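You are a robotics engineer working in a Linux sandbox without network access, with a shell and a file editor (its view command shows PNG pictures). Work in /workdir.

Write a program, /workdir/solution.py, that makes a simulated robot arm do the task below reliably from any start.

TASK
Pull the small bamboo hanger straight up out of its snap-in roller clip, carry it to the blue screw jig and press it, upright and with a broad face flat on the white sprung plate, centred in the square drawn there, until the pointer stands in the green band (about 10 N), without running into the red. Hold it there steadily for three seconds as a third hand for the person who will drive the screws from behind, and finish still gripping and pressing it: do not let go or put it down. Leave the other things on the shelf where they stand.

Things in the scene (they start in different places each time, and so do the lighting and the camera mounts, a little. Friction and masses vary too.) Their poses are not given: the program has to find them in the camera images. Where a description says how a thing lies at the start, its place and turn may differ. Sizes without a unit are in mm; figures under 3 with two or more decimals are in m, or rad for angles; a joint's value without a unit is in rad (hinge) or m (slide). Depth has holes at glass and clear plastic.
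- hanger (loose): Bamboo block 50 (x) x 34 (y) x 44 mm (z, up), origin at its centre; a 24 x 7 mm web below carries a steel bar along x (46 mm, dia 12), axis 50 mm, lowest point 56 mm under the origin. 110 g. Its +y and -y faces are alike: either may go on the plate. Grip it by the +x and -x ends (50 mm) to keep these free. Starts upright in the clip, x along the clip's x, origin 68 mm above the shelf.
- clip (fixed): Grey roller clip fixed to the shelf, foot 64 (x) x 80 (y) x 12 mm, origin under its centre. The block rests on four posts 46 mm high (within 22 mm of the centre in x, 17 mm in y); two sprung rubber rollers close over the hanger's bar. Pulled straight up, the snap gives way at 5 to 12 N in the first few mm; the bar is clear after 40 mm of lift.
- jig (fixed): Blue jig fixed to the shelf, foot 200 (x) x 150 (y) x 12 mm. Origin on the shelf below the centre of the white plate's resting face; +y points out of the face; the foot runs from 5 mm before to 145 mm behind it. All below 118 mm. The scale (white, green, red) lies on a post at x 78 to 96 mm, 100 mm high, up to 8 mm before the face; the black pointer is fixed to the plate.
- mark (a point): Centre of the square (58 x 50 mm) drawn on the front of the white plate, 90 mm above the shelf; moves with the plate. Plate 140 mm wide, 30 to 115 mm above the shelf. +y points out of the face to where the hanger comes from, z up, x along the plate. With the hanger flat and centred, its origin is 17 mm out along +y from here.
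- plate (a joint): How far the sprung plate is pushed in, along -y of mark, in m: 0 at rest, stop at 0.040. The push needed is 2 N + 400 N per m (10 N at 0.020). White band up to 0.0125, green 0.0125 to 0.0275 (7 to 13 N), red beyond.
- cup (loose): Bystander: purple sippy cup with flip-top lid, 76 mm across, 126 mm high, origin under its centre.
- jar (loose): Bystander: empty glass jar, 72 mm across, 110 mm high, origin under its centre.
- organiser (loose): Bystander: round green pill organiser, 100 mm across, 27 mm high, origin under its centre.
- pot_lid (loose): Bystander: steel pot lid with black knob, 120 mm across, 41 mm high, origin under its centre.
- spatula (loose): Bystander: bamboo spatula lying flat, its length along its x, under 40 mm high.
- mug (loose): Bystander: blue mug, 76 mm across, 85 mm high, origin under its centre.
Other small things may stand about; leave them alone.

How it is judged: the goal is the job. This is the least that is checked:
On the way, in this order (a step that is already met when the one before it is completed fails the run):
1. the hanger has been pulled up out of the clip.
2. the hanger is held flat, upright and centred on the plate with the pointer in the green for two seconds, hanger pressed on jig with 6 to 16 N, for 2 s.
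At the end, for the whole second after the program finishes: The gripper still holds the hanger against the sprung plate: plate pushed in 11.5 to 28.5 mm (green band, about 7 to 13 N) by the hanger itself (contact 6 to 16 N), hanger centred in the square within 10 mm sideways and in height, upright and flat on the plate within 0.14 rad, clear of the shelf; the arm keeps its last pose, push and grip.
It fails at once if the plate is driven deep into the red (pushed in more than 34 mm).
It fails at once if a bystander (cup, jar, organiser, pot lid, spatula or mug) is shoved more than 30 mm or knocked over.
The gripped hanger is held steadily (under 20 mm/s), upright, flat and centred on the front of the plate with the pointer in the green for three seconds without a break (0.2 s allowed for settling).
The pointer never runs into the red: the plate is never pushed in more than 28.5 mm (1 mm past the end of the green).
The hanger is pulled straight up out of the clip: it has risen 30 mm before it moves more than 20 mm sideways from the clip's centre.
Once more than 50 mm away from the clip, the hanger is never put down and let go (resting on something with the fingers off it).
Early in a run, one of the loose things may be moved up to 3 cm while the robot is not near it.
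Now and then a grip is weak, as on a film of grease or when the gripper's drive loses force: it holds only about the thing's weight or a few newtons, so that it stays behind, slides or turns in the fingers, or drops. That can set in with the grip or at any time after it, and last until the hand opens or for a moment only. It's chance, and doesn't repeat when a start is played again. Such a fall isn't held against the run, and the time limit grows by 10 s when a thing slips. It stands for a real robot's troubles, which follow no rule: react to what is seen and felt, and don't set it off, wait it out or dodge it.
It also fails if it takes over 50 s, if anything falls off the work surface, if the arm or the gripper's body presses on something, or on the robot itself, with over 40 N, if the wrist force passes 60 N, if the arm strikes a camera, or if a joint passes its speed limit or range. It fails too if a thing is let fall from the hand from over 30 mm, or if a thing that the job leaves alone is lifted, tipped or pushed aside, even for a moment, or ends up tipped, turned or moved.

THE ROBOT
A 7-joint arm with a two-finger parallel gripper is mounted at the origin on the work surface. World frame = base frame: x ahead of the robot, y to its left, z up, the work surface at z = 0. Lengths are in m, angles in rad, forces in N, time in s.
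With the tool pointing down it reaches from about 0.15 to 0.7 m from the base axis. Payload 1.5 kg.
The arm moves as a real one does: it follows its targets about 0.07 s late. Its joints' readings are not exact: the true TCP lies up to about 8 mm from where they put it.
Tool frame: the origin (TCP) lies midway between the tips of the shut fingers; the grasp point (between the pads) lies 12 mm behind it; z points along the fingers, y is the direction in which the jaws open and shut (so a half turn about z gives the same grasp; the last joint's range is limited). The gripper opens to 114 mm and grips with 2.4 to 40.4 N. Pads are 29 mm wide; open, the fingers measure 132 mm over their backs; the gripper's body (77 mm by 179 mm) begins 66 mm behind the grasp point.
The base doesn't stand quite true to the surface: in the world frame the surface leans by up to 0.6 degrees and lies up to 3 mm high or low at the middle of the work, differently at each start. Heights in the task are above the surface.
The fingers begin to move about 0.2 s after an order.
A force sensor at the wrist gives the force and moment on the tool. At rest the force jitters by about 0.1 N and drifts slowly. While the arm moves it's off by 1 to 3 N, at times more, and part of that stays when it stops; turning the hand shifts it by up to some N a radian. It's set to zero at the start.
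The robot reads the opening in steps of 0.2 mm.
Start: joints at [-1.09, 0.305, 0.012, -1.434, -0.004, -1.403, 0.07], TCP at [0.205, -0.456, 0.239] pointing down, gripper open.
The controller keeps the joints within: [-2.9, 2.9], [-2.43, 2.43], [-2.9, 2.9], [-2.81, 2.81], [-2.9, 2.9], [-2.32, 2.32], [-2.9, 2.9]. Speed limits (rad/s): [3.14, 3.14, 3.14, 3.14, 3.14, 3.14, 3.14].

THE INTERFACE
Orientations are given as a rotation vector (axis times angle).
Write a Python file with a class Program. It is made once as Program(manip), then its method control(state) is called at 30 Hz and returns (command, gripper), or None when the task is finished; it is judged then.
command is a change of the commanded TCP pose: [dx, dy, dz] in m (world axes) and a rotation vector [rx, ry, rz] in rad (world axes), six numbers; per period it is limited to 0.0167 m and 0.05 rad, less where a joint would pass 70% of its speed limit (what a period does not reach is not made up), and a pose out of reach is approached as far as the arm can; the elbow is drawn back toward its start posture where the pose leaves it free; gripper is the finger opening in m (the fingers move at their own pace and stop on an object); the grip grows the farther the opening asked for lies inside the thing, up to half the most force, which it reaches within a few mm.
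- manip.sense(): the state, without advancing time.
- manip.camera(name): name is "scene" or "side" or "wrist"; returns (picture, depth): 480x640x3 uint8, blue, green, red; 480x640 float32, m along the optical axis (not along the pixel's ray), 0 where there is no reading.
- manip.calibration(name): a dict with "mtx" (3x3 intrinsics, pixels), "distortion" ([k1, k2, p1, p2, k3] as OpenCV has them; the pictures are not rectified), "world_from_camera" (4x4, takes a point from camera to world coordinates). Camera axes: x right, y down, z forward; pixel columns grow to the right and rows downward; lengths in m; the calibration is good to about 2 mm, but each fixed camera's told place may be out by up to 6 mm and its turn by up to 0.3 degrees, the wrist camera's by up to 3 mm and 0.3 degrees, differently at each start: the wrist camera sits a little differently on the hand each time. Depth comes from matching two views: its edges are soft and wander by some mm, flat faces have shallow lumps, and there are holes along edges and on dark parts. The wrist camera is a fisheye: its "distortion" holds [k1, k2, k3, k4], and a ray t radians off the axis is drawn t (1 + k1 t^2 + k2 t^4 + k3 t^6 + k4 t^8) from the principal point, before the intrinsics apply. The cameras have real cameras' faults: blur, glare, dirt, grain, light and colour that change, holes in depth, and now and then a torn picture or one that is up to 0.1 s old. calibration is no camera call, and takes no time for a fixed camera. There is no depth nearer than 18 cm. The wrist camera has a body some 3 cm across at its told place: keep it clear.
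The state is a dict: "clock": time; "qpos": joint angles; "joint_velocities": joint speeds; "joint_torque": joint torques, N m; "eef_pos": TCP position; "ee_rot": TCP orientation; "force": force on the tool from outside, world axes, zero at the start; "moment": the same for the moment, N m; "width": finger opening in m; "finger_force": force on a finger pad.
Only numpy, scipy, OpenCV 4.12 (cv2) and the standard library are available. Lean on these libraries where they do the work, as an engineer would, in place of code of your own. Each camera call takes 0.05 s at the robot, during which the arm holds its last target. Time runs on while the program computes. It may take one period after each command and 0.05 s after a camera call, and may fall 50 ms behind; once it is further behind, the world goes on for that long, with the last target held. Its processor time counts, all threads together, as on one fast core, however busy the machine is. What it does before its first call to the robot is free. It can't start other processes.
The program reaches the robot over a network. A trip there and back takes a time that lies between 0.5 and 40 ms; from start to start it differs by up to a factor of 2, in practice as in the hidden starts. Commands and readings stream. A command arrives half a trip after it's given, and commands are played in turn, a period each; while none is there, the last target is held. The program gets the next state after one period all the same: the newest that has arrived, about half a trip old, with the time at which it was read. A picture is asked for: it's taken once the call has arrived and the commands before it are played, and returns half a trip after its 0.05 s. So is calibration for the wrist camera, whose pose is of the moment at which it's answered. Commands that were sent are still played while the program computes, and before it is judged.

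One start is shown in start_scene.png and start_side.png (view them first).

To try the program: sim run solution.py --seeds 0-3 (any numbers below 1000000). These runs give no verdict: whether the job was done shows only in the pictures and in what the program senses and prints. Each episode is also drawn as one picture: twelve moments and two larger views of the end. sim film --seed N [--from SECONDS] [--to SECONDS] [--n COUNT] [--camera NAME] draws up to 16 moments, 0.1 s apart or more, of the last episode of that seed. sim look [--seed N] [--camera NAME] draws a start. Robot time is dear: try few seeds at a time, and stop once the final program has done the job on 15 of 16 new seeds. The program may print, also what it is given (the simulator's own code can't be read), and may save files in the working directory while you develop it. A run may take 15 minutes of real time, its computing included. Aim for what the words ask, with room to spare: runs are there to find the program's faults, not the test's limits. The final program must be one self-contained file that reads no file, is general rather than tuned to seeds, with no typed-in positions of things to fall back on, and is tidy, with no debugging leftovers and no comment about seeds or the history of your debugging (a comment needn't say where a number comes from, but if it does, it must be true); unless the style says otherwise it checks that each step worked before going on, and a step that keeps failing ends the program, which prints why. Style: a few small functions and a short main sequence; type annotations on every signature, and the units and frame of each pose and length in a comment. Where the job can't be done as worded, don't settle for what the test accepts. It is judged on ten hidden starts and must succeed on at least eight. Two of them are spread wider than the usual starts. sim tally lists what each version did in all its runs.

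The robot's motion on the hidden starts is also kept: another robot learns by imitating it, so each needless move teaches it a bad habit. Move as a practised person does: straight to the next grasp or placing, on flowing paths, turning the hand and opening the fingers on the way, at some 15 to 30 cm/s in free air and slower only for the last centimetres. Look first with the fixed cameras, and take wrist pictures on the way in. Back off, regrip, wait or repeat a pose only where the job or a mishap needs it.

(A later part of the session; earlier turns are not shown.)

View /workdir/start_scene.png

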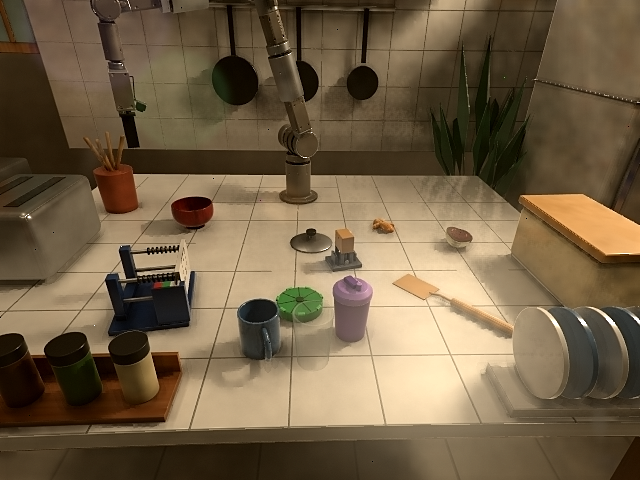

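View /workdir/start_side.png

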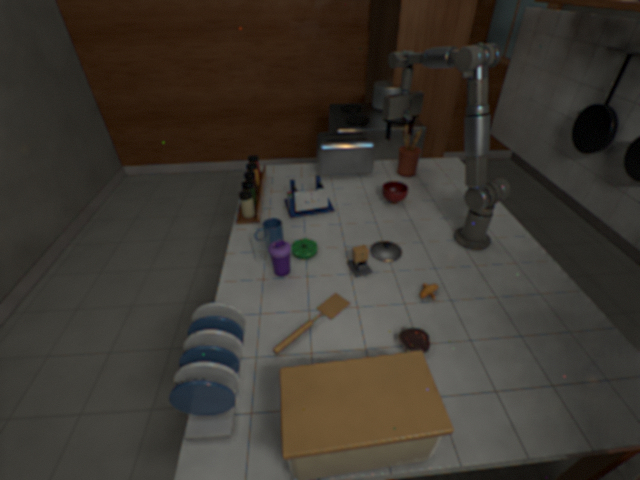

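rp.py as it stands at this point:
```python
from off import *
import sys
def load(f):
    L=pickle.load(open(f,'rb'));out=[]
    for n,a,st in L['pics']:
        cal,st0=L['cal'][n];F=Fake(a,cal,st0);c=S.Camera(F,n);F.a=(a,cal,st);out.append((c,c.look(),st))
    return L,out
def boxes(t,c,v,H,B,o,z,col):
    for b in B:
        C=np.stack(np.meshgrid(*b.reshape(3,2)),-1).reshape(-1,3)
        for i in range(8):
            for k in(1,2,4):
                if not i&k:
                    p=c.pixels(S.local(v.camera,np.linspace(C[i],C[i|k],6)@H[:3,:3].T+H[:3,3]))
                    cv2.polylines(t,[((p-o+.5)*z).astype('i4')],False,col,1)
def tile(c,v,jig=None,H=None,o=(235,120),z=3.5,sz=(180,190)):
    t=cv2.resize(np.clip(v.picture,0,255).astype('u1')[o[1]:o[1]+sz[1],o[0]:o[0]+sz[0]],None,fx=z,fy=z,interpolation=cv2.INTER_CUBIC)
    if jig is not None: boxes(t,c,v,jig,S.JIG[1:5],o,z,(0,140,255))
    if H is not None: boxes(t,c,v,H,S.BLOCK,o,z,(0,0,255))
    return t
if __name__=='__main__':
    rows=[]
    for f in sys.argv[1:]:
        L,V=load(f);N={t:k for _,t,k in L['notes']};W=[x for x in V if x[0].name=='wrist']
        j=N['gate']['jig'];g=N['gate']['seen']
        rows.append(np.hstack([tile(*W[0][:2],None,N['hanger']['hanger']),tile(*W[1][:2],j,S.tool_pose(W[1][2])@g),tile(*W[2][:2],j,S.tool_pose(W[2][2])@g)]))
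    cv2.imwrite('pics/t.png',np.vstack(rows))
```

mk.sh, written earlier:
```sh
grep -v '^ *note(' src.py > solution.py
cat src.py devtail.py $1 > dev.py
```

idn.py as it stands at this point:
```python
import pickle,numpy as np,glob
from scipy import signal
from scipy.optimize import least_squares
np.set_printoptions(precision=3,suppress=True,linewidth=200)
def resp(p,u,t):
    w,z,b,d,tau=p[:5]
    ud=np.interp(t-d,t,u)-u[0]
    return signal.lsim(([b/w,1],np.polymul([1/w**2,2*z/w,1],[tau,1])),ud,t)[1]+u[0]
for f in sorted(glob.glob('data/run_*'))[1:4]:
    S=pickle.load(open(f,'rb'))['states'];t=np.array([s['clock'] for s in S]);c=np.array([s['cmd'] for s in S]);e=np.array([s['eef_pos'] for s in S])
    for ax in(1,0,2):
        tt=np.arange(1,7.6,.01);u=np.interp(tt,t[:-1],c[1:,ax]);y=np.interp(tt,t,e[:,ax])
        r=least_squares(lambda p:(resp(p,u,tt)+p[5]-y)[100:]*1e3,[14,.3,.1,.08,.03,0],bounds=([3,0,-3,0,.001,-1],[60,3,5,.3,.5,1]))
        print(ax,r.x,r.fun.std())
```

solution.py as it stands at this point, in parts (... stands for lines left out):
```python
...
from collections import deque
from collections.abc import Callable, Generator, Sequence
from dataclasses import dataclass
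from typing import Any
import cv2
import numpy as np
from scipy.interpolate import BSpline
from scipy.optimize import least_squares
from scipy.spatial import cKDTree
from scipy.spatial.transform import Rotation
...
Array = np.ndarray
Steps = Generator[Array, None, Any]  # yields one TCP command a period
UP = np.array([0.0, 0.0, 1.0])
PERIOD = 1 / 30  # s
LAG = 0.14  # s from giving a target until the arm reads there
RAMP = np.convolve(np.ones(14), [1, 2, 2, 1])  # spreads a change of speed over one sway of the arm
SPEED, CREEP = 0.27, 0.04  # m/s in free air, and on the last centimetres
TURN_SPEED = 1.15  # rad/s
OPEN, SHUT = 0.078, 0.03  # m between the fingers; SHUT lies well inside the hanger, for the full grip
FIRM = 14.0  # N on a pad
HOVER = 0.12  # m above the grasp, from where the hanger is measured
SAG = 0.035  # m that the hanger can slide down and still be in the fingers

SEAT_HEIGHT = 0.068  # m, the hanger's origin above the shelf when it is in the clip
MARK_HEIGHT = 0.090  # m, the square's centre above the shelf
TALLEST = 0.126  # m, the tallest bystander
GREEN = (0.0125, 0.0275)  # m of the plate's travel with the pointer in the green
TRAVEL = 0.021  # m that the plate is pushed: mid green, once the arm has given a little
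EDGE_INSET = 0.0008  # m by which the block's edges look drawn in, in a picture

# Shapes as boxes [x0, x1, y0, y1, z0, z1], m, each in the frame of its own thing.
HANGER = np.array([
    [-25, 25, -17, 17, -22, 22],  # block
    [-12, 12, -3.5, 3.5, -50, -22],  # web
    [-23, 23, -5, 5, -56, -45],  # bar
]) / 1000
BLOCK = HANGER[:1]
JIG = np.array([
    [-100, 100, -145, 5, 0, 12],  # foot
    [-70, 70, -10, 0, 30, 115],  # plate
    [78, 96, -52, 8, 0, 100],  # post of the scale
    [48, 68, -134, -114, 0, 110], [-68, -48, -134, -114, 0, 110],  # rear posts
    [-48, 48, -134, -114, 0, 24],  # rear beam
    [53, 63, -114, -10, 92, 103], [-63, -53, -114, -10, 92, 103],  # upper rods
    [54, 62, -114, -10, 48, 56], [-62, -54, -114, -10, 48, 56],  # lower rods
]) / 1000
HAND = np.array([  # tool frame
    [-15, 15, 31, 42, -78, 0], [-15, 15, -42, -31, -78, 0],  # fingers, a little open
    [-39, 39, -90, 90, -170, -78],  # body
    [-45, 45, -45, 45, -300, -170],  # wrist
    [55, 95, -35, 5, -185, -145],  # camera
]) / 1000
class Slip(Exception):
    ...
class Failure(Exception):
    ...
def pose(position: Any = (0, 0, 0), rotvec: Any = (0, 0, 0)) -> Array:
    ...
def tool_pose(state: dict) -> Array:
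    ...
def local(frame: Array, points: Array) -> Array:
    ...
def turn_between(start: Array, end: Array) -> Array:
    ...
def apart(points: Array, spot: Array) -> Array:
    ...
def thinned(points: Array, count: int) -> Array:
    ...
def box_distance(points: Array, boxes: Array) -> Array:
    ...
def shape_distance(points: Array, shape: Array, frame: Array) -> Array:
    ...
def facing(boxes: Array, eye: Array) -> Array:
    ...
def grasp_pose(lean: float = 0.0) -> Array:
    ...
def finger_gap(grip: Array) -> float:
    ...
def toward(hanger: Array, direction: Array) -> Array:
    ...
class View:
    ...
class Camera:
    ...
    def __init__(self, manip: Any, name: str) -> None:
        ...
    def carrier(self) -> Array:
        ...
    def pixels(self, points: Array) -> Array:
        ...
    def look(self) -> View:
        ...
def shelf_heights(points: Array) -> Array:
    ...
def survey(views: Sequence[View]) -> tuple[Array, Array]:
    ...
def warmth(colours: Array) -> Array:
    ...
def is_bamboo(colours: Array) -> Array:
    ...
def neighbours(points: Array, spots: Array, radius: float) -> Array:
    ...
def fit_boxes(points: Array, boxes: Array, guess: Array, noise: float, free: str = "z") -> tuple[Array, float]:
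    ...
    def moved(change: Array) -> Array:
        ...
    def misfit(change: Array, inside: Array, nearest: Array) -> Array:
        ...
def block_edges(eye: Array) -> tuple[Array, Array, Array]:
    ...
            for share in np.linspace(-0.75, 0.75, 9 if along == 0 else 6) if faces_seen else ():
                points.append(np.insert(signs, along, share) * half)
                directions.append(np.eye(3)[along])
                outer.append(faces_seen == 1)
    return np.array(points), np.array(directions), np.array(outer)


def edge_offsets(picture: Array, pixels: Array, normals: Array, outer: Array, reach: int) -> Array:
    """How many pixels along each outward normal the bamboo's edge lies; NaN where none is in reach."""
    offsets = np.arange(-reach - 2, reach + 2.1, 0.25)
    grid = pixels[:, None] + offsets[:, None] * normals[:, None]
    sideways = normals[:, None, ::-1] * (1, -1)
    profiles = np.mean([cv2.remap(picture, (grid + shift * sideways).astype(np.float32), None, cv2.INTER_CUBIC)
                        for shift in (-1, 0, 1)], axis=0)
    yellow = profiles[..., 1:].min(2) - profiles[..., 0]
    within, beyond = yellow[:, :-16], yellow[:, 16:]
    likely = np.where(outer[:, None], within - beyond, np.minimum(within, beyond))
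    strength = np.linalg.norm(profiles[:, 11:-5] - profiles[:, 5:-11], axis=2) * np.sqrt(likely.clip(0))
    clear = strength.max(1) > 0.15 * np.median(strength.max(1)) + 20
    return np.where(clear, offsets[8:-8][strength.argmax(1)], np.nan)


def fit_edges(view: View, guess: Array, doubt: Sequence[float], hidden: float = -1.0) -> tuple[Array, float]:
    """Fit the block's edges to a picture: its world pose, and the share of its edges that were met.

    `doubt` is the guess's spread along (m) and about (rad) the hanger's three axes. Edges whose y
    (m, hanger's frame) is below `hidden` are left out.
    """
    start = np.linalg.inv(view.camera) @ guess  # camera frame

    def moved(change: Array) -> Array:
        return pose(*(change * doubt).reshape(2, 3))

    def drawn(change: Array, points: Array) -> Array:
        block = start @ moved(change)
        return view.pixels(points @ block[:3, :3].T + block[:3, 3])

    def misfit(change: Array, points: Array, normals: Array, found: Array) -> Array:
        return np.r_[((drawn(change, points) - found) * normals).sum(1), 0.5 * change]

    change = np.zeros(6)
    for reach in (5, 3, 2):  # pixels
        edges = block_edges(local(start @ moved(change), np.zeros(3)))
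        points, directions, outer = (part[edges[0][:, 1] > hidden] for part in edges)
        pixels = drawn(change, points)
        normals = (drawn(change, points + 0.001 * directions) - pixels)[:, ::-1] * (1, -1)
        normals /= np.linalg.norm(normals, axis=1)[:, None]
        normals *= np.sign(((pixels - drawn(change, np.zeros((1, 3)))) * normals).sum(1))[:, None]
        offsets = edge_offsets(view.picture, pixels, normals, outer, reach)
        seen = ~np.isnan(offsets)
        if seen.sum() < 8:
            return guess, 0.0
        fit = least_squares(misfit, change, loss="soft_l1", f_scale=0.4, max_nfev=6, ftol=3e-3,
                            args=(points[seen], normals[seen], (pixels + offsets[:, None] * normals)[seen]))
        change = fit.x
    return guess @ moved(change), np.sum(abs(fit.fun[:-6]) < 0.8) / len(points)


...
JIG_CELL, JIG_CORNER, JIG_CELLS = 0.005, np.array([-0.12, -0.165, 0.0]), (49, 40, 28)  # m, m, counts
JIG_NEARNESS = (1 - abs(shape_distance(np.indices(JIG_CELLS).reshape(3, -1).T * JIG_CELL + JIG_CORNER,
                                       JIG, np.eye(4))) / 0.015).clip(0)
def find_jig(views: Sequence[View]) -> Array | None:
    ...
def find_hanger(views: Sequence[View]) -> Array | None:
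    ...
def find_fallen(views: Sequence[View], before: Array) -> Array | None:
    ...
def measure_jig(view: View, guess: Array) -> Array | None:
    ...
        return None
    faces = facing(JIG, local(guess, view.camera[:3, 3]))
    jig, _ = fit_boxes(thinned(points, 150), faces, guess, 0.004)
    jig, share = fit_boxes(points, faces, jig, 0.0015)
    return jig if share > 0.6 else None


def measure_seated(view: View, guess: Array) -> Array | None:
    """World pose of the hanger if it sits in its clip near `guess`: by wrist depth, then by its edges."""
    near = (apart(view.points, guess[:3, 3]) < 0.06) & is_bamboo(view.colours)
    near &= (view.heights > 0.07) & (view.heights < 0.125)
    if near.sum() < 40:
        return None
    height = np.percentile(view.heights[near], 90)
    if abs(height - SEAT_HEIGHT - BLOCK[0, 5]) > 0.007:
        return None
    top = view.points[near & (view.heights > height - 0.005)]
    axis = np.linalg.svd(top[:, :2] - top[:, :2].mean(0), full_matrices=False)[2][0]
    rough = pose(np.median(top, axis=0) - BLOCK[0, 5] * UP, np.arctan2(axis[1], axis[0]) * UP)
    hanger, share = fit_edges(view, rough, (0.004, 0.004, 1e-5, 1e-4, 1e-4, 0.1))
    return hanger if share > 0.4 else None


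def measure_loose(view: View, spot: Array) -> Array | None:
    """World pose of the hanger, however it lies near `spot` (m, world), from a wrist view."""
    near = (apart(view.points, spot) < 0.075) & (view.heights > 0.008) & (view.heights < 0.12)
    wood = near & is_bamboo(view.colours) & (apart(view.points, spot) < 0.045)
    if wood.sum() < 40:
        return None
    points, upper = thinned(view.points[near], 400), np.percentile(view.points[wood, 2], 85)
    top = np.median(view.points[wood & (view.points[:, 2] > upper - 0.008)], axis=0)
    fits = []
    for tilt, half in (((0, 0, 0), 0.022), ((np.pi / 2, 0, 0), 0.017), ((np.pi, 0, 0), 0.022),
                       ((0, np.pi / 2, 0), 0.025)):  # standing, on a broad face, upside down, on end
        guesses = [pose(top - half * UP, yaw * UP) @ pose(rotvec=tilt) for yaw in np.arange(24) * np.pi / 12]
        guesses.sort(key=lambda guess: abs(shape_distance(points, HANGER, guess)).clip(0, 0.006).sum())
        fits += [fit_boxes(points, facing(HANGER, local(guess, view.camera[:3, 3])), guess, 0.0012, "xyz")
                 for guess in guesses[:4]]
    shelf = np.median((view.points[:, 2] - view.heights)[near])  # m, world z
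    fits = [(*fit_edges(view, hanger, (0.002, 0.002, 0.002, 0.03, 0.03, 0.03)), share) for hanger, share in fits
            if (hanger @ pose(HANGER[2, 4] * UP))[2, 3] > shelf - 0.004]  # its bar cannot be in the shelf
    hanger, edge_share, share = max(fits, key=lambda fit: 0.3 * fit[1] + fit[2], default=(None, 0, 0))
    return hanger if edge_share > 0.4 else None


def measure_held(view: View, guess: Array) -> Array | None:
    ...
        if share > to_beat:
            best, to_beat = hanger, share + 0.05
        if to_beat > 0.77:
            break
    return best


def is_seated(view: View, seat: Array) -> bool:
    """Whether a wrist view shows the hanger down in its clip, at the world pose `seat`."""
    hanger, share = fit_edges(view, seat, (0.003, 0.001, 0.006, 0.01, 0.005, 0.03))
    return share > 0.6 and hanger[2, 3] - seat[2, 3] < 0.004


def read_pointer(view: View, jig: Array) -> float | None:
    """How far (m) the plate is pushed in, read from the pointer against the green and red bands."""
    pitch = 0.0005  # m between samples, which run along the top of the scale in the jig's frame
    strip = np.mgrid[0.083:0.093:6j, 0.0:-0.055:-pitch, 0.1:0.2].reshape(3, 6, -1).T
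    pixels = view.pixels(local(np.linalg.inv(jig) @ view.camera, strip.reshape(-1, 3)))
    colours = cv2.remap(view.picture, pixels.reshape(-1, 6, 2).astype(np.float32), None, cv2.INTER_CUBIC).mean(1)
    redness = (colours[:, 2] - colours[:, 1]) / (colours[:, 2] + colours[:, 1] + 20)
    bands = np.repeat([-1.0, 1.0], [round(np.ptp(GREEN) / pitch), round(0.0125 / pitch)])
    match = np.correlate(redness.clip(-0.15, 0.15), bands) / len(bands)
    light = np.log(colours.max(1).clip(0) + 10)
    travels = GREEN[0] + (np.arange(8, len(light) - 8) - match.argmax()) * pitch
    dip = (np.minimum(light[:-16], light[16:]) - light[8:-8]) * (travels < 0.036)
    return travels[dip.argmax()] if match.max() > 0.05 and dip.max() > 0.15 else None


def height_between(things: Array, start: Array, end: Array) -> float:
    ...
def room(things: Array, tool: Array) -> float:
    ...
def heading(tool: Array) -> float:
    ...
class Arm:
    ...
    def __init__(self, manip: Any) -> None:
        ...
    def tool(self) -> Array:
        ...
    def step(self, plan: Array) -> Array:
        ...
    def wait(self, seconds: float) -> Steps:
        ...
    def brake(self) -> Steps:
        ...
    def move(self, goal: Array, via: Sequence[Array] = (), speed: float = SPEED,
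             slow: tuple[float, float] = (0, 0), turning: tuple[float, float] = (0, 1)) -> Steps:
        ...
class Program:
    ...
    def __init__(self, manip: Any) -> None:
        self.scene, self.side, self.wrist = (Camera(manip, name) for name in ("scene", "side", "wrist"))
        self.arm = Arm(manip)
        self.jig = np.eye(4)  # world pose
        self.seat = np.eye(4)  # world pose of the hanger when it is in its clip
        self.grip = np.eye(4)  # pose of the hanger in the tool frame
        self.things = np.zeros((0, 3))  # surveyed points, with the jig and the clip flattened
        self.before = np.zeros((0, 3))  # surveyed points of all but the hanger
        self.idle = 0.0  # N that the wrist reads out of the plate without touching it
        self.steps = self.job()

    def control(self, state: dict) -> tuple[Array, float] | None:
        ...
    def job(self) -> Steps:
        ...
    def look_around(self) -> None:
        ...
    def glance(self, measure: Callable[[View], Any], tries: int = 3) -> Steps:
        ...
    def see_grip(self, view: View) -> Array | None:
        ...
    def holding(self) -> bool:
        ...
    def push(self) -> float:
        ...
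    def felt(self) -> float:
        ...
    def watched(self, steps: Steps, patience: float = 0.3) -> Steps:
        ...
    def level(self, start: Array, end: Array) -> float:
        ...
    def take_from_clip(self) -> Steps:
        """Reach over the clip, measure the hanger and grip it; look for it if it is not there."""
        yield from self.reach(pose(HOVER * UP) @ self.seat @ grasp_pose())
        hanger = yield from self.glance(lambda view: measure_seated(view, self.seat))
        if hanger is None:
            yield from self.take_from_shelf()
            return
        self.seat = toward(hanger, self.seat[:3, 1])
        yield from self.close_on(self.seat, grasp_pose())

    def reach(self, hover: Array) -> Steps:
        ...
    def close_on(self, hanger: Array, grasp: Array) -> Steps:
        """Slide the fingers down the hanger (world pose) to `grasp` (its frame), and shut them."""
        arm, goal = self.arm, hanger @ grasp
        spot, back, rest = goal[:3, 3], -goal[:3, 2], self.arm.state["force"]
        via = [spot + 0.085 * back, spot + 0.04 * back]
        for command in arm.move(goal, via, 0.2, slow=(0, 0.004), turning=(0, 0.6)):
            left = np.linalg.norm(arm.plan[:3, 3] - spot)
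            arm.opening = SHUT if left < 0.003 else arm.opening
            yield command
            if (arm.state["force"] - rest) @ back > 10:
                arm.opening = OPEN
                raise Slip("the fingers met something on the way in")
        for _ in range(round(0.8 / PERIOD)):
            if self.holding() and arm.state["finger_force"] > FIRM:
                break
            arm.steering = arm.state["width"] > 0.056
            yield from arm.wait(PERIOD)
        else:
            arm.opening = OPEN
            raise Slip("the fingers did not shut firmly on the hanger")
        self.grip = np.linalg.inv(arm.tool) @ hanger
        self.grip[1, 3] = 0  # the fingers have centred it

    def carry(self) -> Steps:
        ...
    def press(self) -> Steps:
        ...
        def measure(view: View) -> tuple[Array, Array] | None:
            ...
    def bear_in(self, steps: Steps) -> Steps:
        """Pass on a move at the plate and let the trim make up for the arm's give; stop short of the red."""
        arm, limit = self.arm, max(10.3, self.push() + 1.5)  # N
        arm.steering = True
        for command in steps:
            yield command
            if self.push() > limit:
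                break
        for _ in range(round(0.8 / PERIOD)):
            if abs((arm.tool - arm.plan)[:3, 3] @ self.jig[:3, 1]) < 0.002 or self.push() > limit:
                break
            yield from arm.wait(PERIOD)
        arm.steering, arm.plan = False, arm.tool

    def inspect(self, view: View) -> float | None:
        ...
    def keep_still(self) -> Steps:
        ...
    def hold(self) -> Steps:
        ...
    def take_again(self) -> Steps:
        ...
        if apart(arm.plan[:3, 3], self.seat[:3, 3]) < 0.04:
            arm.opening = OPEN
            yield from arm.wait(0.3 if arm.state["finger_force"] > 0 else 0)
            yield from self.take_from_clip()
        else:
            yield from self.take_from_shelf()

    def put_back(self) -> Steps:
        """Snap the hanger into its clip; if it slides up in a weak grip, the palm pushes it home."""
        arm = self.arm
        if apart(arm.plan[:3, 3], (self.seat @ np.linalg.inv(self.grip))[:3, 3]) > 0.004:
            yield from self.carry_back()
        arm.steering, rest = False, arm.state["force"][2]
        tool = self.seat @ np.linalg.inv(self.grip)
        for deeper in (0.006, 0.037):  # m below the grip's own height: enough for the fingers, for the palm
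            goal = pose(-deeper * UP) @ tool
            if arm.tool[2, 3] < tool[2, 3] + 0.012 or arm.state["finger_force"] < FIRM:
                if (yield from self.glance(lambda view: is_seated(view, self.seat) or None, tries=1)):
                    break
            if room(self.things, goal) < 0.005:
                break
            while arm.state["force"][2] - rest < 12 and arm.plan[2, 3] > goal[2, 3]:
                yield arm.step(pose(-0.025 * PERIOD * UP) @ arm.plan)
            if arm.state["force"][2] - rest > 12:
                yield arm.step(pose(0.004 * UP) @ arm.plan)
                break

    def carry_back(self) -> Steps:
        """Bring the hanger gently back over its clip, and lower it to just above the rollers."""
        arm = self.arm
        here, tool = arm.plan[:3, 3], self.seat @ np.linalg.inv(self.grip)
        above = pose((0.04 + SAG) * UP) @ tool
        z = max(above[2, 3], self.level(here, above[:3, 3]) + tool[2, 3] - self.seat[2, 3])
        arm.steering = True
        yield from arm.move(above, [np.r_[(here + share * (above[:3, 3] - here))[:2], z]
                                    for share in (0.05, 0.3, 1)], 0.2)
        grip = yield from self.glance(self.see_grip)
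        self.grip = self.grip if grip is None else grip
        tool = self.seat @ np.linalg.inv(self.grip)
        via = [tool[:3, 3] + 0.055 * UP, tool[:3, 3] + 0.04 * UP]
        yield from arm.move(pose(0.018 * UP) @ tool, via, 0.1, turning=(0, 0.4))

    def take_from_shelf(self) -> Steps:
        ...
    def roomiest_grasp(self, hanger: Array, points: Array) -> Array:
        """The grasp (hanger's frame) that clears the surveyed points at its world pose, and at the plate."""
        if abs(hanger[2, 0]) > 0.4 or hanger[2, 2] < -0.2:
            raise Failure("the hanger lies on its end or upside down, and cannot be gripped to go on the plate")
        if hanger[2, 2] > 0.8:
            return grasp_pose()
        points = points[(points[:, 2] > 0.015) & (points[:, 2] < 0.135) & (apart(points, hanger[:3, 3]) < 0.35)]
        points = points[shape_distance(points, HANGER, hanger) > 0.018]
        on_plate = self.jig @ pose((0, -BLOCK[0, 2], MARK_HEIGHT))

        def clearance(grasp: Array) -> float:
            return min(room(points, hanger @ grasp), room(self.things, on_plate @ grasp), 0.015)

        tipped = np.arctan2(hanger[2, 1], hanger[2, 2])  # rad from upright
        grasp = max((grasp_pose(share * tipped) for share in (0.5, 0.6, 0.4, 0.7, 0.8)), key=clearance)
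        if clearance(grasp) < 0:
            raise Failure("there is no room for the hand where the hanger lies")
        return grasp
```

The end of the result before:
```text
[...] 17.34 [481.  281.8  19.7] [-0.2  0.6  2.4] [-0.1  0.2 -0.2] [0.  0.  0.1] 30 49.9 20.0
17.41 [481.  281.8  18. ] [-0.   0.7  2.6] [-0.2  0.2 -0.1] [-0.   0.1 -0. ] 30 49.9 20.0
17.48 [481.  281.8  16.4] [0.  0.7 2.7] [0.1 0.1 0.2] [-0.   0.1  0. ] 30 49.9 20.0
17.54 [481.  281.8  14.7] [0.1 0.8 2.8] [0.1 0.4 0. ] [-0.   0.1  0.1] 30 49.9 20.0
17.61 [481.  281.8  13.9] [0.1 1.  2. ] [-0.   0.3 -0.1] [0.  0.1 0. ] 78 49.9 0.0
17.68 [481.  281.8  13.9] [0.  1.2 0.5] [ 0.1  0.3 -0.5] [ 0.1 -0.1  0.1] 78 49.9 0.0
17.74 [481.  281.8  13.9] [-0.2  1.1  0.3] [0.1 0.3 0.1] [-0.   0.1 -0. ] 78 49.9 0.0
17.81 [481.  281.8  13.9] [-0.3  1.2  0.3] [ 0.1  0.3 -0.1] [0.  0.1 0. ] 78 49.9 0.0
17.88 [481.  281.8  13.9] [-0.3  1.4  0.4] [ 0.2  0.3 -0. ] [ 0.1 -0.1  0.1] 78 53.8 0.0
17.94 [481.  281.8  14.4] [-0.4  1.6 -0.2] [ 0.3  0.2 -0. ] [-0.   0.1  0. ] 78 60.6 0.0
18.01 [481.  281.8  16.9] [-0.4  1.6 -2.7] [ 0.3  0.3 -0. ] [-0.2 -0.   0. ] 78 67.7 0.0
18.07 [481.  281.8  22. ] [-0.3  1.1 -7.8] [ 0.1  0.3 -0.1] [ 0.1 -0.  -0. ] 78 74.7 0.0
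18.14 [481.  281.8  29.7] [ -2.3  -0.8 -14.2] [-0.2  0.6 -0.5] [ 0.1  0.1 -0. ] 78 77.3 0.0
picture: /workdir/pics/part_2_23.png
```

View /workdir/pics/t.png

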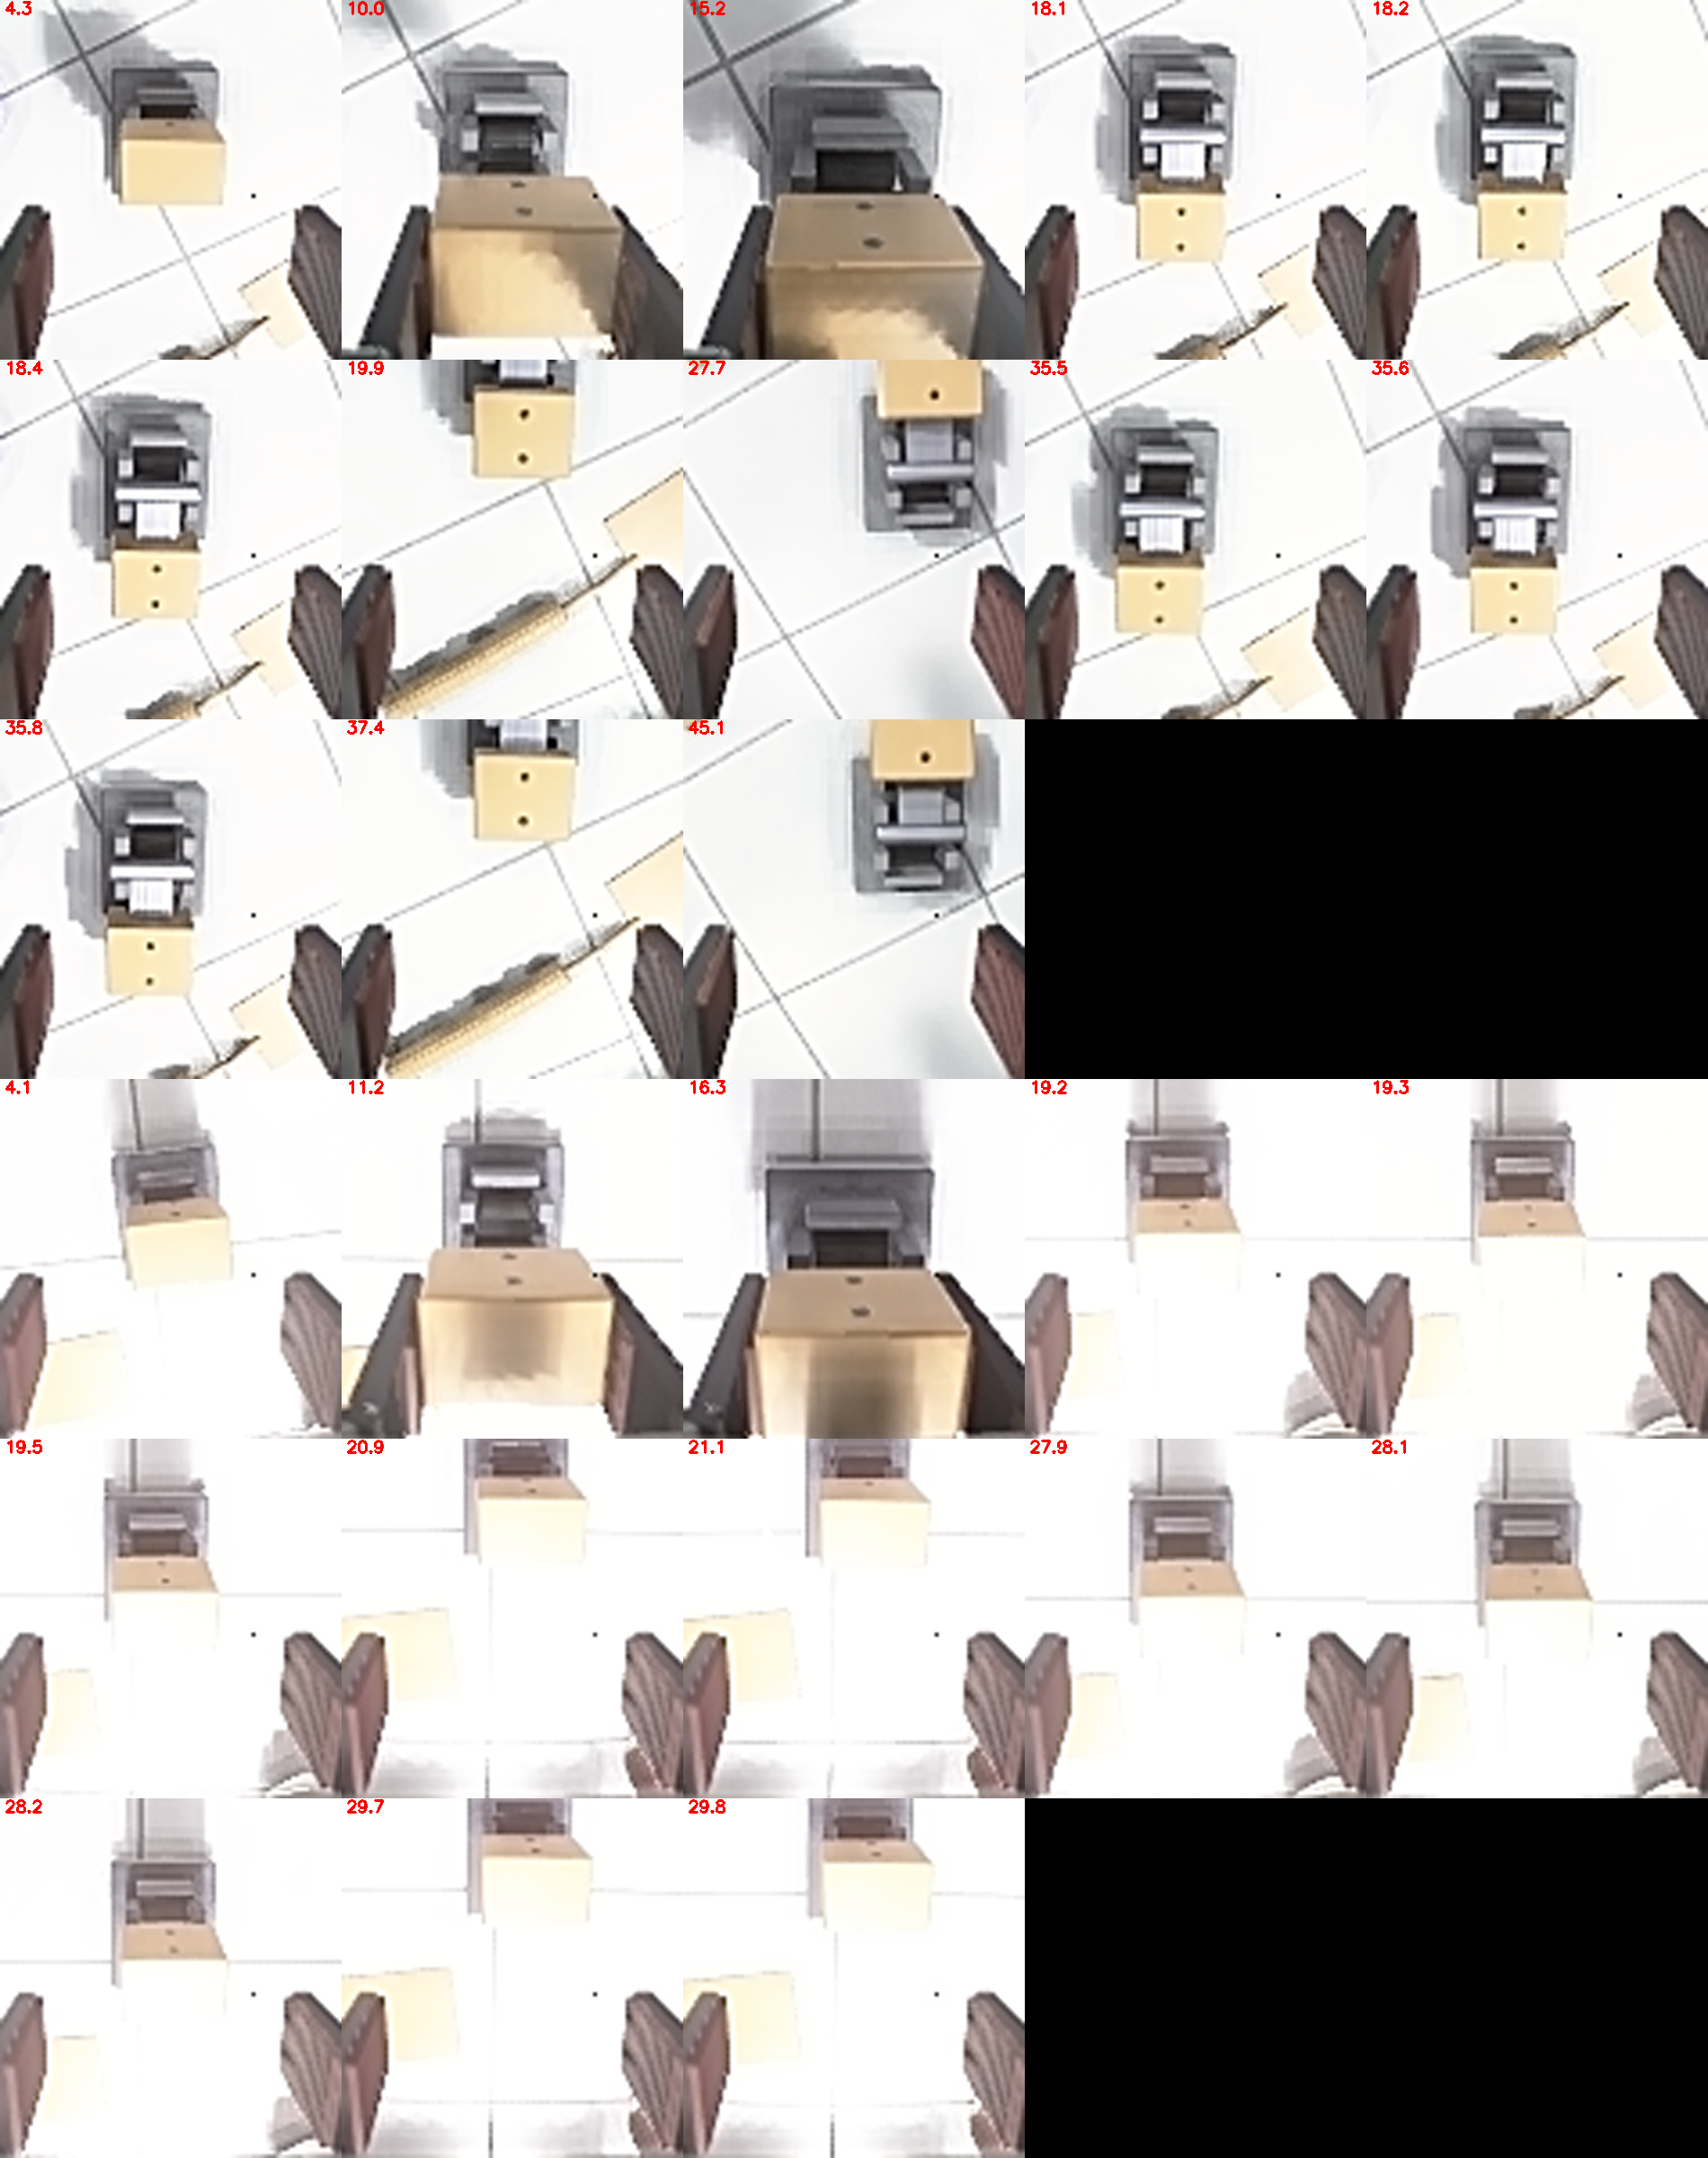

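```bash
cd /workdir; python3 - <<'E'
s=open('src.py').read()
a=s.index("def measure_seated");b=s.index("def measure_loose")
s=s[:a]+'''def measure_in_clip(view: View, guess: Array) -> Array | None:
    """World pose of the hanger in its clip near `guess`, or perched on the rollers, from a wrist view.

    Depth comes first, for glare can wash out the block's top; its edges refine the pose where they show.
    """
    near = (apart(view.points, guess[:3, 3]) < 0.055) & (view.heights > 0.055) & (view.heights < 0.125)
    if near.sum() < 50:
        return None
    points, height = view.points[near], np.percentile(view.heights[near], 85)
    top = points[view.heights[near] > height - 0.008]
    axis = np.linalg.svd(top[:, :2] - top[:, :2].mean(0), full_matrices=False)[2][0]
    rough = pose(np.median(top, axis=0) - BLOCK[0, 5] * UP, np.arctan2(axis[1], axis[0]) * UP)
    perched = height > SEAT_HEIGHT + BLOCK[0, 5] + 0.004
    rough, share = fit_boxes(points, facing(BLOCK, local(rough, view.camera[:3, 3])), rough, 0.0012,
                             "xz" if perched else "z")
    if share < 0.5 or height < SEAT_HEIGHT + BLOCK[0, 5] - 0.006 or rough[2, 2] < 0.85:
        return None
    hanger, edge_share = fit_edges(view, rough, (0.004, 0.003, 1e-5, 1e-4, 1e-4, 0.08))
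    note("seated", share=share, edge=edge_share, height=height, rough=rough, d=np.linalg.inv(rough) @ hanger)
    return hanger if edge_share > 0.5 else rough


'''+s[b:]
s=s.replace("measure_seated","measure_in_clip")
a=s.index("def is_seated");b=s.index("def read_pointer");s=s[:a]+s[b:]
s=s.replace("    wood = near & is_bamboo(view.colours) & (apart","    wood = near & (is_bamboo(view.colours) | (view.colours.min(1) > GLARE)) & (apart")
s=s.replace("EDGE_INSET = ","GLARE = 235  # a pixel this bright in all colours shows no hue\nEDGE_INSET = ",1)
a=s.index("def edge_offsets");b=s.index("def fit_edges")
s=s[:a]+'''def edge_offsets(picture: Array, pixels: Array, normals: Array, outer: Array, reach: int) -> tuple[Array, Array]:
    """How many pixels along each outward normal the bamboo's edge lies (NaN: none), and where glare hides it."""
    offsets = np.arange(-reach - 2, reach + 2.1, 0.25)
    grid = pixels[:, None] + offsets[:, None] * normals[:, None]
    sideways = normals[:, None, ::-1] * (1, -1)
    profiles = np.mean([cv2.remap(picture, (grid + shift * sideways).astype(np.float32), None, cv2.INTER_CUBIC)
                        for shift in (-1, 0, 1)], axis=0)
    yellow = profiles[..., 1:].min(2) - profiles[..., 0]
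    yellow = np.where(profiles.min(2) > GLARE, np.maximum(yellow, 4), yellow)
    within, beyond = yellow[:, :-16], yellow[:, 16:]
    likely = np.where(outer[:, None], within - beyond, np.minimum(within, beyond))
    strength = np.linalg.norm(profiles[:, 11:-5] - profiles[:, 5:-11], axis=2) * np.sqrt(likely.clip(0))
    clear = strength.max(1) > 0.15 * np.median(strength.max(1)) + 20
    return (np.where(clear, offsets[8:-8][strength.argmax(1)], np.nan),
            ~clear & (profiles[:, :8].min((1, 2)) > GLARE))


'''+s[b:]
s=s.replace("        offsets = edge_offsets(","        offsets, glared = edge_offsets(")
s=s.replace("np.sum(abs(fit.fun[:-6]) < 0.8) / len(points)","np.sum(abs(fit.fun[:-6]) < 0.8) / (len(points) - glared.sum() / 2)")
a=s.index("    def put_back(");b=s.index("    def carry_back")
s=s[:a]+'''    def put_back(self) -> Steps:
        """Snap the hanger into its clip; a grip too weak for that leaves it perched on the rollers."""
        arm = self.arm
        if apart(arm.plan[:3, 3], (self.seat @ np.linalg.inv(self.grip))[:3, 3]) > 0.004:
            yield from self.carry_back()
        arm.steering, rest = False, arm.state["force"][2]
        home = (self.seat @ np.linalg.inv(self.grip))[2, 3]  # m, world z of the TCP
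        while arm.state["force"][2] - rest < 12 and arm.tool[2, 3] > home and arm.plan[2, 3] > home - 0.012:
            yield arm.step(pose(-0.025 * PERIOD * UP) @ arm.plan)
        note("seated?", dz=arm.tool[2, 3] - home, f=arm.state["force"][2] - rest)
        yield arm.step(pose(0.003 * UP) @ arm.plan)

'''+s[b:]
s=s.replace('''        self.seat = toward(hanger, self.seat[:3, 1])
        note("hanger", hanger=self.seat)
        yield from self.close_on(self.seat, grasp_pose())
''','''        hanger = toward(hanger, self.seat[:3, 1])
        note("hanger", hanger=hanger)
        if not self.grips:
            self.seat = hanger
        yield from self.close_on(hanger, grasp_pose())
''')
s=s.replace("        self.idle = 0.0","        self.grips = 0  # how often the fingers have shut\n        self.idle = 0.0")
s=s.replace('''        for _ in range(round(0.8 / PERIOD)):
            if self.holding()''','''        self.grips += 1
        for _ in range(round(0.8 / PERIOD)):
            if self.holding()''')
s=s.replace('''            if (arm.state["force"] - rest) @ back > 10:''','''            if np.linalg.norm((arm.tool - arm.plan)[:3, 3]) > 0.06:
                raise Failure("the hanger is out of the arm's reach")
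            if (arm.state["force"] - rest) @ back > 10:''')
s=s.replace('''            return min(room(points, hanger @ grasp), room(self.things, on_plate @ grasp), 0.015)
''','''            wrist = (hanger @ grasp @ pose(-0.2 * UP))[:3, 3]
            return min(room(points, hanger @ grasp), room(self.things, on_plate @ grasp),
                       REACH - np.hypot(*wrist[:2]), 0.015)
''').replace("there is no room for the hand where the hanger lies","the hand cannot get at the hanger where it lies")
s=s.replace("HOVER = ","REACH = 0.74  # m from the base axis to the wrist, at most\nHOVER = ",1)
open('src.py','w').write(s)
E
sh mk.sh; cat > o9.py <<'E'
import src as S0, builtins
from rp import *
import rp,off
def note(t,**k):
    if t=='seated': print('  share %.2f edge %.2f h %.4f'%(k['share'],k['edge'],k['height']),'d',(k['d'][:3,3]*1e3).round(1),'dyaw %.1f tilt %.1f'%(np.degrees(k['d'][1,0]),np.degrees(k['rough'][2,1])),show(k['rough']),end='')
S0.note=note
for f in sorted(glob.glob('data/run_*')):
    L,V=load(f);N={t:k for _,t,k in L['notes'][::-1]}
    if 'hanger' not in N: continue
    h=N['hanger']['hanger']
    for i,(c,v,st) in enumerate(V):
        if c.name=='wrist' and st['width']>.07 and S.apart(st['eef_pos'],h[:3,3])<.025 and st['eef_pos'][2]>.15 and (i==2 or f[-10:-4] in('198541','504717')):
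            r=S0.measure_in_clip(v,h);print('  ',f[-10:-4],i,r is not None)
E
python3 o9.py
```

```text
  share 0.98 edge 0.98 h 0.0905 d [ 0.6 -0.2  0. ] dyaw 3.0 tilt 0.0 [501.9 136.5  65.6] yaw 152.4   170091 2 True
  share 0.98 edge 0.75 h 0.0902 d [-0.2  0.   0. ] dyaw 3.9 tilt 0.0 [477.8 245.4  64.4] yaw -174.1   170175 2 True
  share 0.98 edge 0.73 h 0.0905 d [-0.1 -0.4  0. ] dyaw 0.0 tilt 0.0 [530.2 171.3  66.8] yaw -26.6   170180 2 True
  share 0.95 edge 0.90 h 0.0902 d [-0.4  0.3 -0. ] dyaw 0.2 tilt 0.0 [510.9 211.7  67.5] yaw -148.8   170181 2 True
  share 0.99 edge 0.87 h 0.0907 d [-0.9 -0.1  0. ] dyaw 1.0 tilt 0.0 [457.5 200.   64.6] yaw 164.1   174315 2 True
  share 0.99 edge 0.92 h 0.0907 d [-0.1  0.1  0. ] dyaw 0.3 tilt 0.0 [457.6 200.8  64.8] yaw 163.3   175299 2 True
  share 0.96 edge 0.87 h 0.0906 d [ 0.2 -0.1 -0. ] dyaw 0.9 tilt 0.0 [502.4 343.   69.4] yaw 161.4   175359 2 True
  share 0.97 edge 0.83 h 0.0903 d [ 1.  -0.3  0. ] dyaw -0.5 tilt 0.0 [584.2 182.4  66.6] yaw -161.4   175399 2 True
  share 0.98 edge 0.84 h 0.0903 d [-1.2 -0.2 -0. ] dyaw 1.2 tilt 0.0 [577.7 259.8  70.9] yaw 171.7   175402 2 True
  share 0.96 edge 0.92 h 0.0905 d [0.3 0.1 0. ] dyaw 0.5 tilt 0.0 [460.7 152.3  67. ] yaw 156.5   176380 2 True
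  share 0.94 edge 0.78 h 0.0904 d [-3.3  0.   0. ] dyaw 1.3 tilt 0.0 [519.9 365.8  66.9] yaw 158.3   882752 2 True
  share 0.98 edge 0.57 h 0.0906 d [4.1 0.  0. ] dyaw 1.3 tilt 0.0 [435.8 278.   68.8] yaw -14.9   896786 2 True
  share 0.97 edge 0.88 h 0.0906 d [-0.2 -0.2  0. ] dyaw 0.4 tilt 0.0 [607.7 149.   65.6] yaw 149.0   909066 2 True
  share 0.95 edge 0.57 h 0.0906 d [1.9 0.2 0. ] dyaw -3.4 tilt 0.0 [444.6 260.8  64.9] yaw 27.3   995631 2 True
  share 0.99 edge 0.69 h 0.0906 d [-1.7  0.2  0. ] dyaw 2.3 tilt 0.0 [411.5 109.2  69. ] yaw 170.4   963966 2 True
  share 0.97 edge 0.71 h 0.0904 d [-0.9  0.1  0. ] dyaw 1.1 tilt 0.0 [541.8 226.8  69.9] yaw 169.2   996587 2 True
  share 0.98 edge 0.94 h 0.0903 d [-1.4 -0.3  0. ] dyaw -0.5 tilt 0.0 [540.3 227.1  69.7] yaw 168.8   600175 2 True
  share 0.98 edge 0.57 h 0.0905 d [-1.2  0.2  0. ] dyaw 1.3 tilt 0.0 [412.6 109.   69. ] yaw 172.2   637491 2 True
  share 0.97 edge 0.87 h 0.0908 d [-1.4 -0.  -0. ] dyaw 1.3 tilt 0.0 [445.8 285.5  68.7] yaw 150.2   646922 2 True
  share 0.99 edge 0.73 h 0.0906 d [-1.3  0.5  0. ] dyaw -0.5 tilt 0.0 [534.3 105.7  67.2] yaw -177.9   174634 2 True
  share 0.94 edge 0.55 h 0.0907 d [-3.1  0.4  0. ] dyaw 0.9 tilt 0.0 [436.6 311.4  68.7] yaw 153.9   666249 2 True
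  share 0.96 edge 0.88 h 0.0905 d [-0.1 -0.5  0. ] dyaw 0.4 tilt 0.0 [476.3 275.9  66.5] yaw 151.0   720245 2 True
  share 0.99 edge 0.73 h 0.0902 d [ 0.8 -0.1  0. ] dyaw -0.3 tilt 0.0 [483.2 274.5  67.9] yaw 0.8   198541 2 True
  share 0.97 edge 0.76 h 0.0998 d [-0.6  0.2 -0. ] dyaw 0.1 tilt 8.4 [482.5 282.9  76.4] yaw -178.4   198541 5 True
  share 1.00 edge 0.62 h 0.0991 d [-2.1  0.1  0. ] dyaw 1.6 tilt 8.8 [481.1 283.8  76.4] yaw -179.2   198541 6 True
  share 0.98 edge 0.68 h 0.0993 d [-0.2  0.   0. ] dyaw 0.0 tilt -8.6 [483.6 283.9  76.2] yaw 1.8   198541 7 True
  share 0.98 edge 0.74 h 0.0997 d [-3.1  0.3 -0. ] dyaw 0.2 tilt 9.7 [480.8 283.1  76. ] yaw -179.4   198541 12 True
  share 0.97 edge 0.68 h 0.0992 d [-0.2  0.1  0. ] dyaw 0.5 tilt 8.8 [483.2 283.6  76. ] yaw -178.7   198541 13 True
  share 0.98 edge 0.71 h 0.0995 d [-0.7  0.  -0. ] dyaw -0.2 tilt 8.4 [482.1 283.7  76.3] yaw -179.0   198541 14 True
  share 0.98 edge 0.90 h 0.0908 d [-0.2 -0.1 -0. ] dyaw 0.0 tilt 0.0 [520.5 215.3  62.9] yaw -168.7   209307 2 True
  share 0.97 edge 0.96 h 0.0908 d [0.  0.1 0. ] dyaw -0.3 tilt 0.0 [622.2 219.7  69.6] yaw 154.7   504717 2 True
   504717 5 False
   504717 6 False
   504717 7 False
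   504717 14 False
   504717 15 False
   504717 16 False
```

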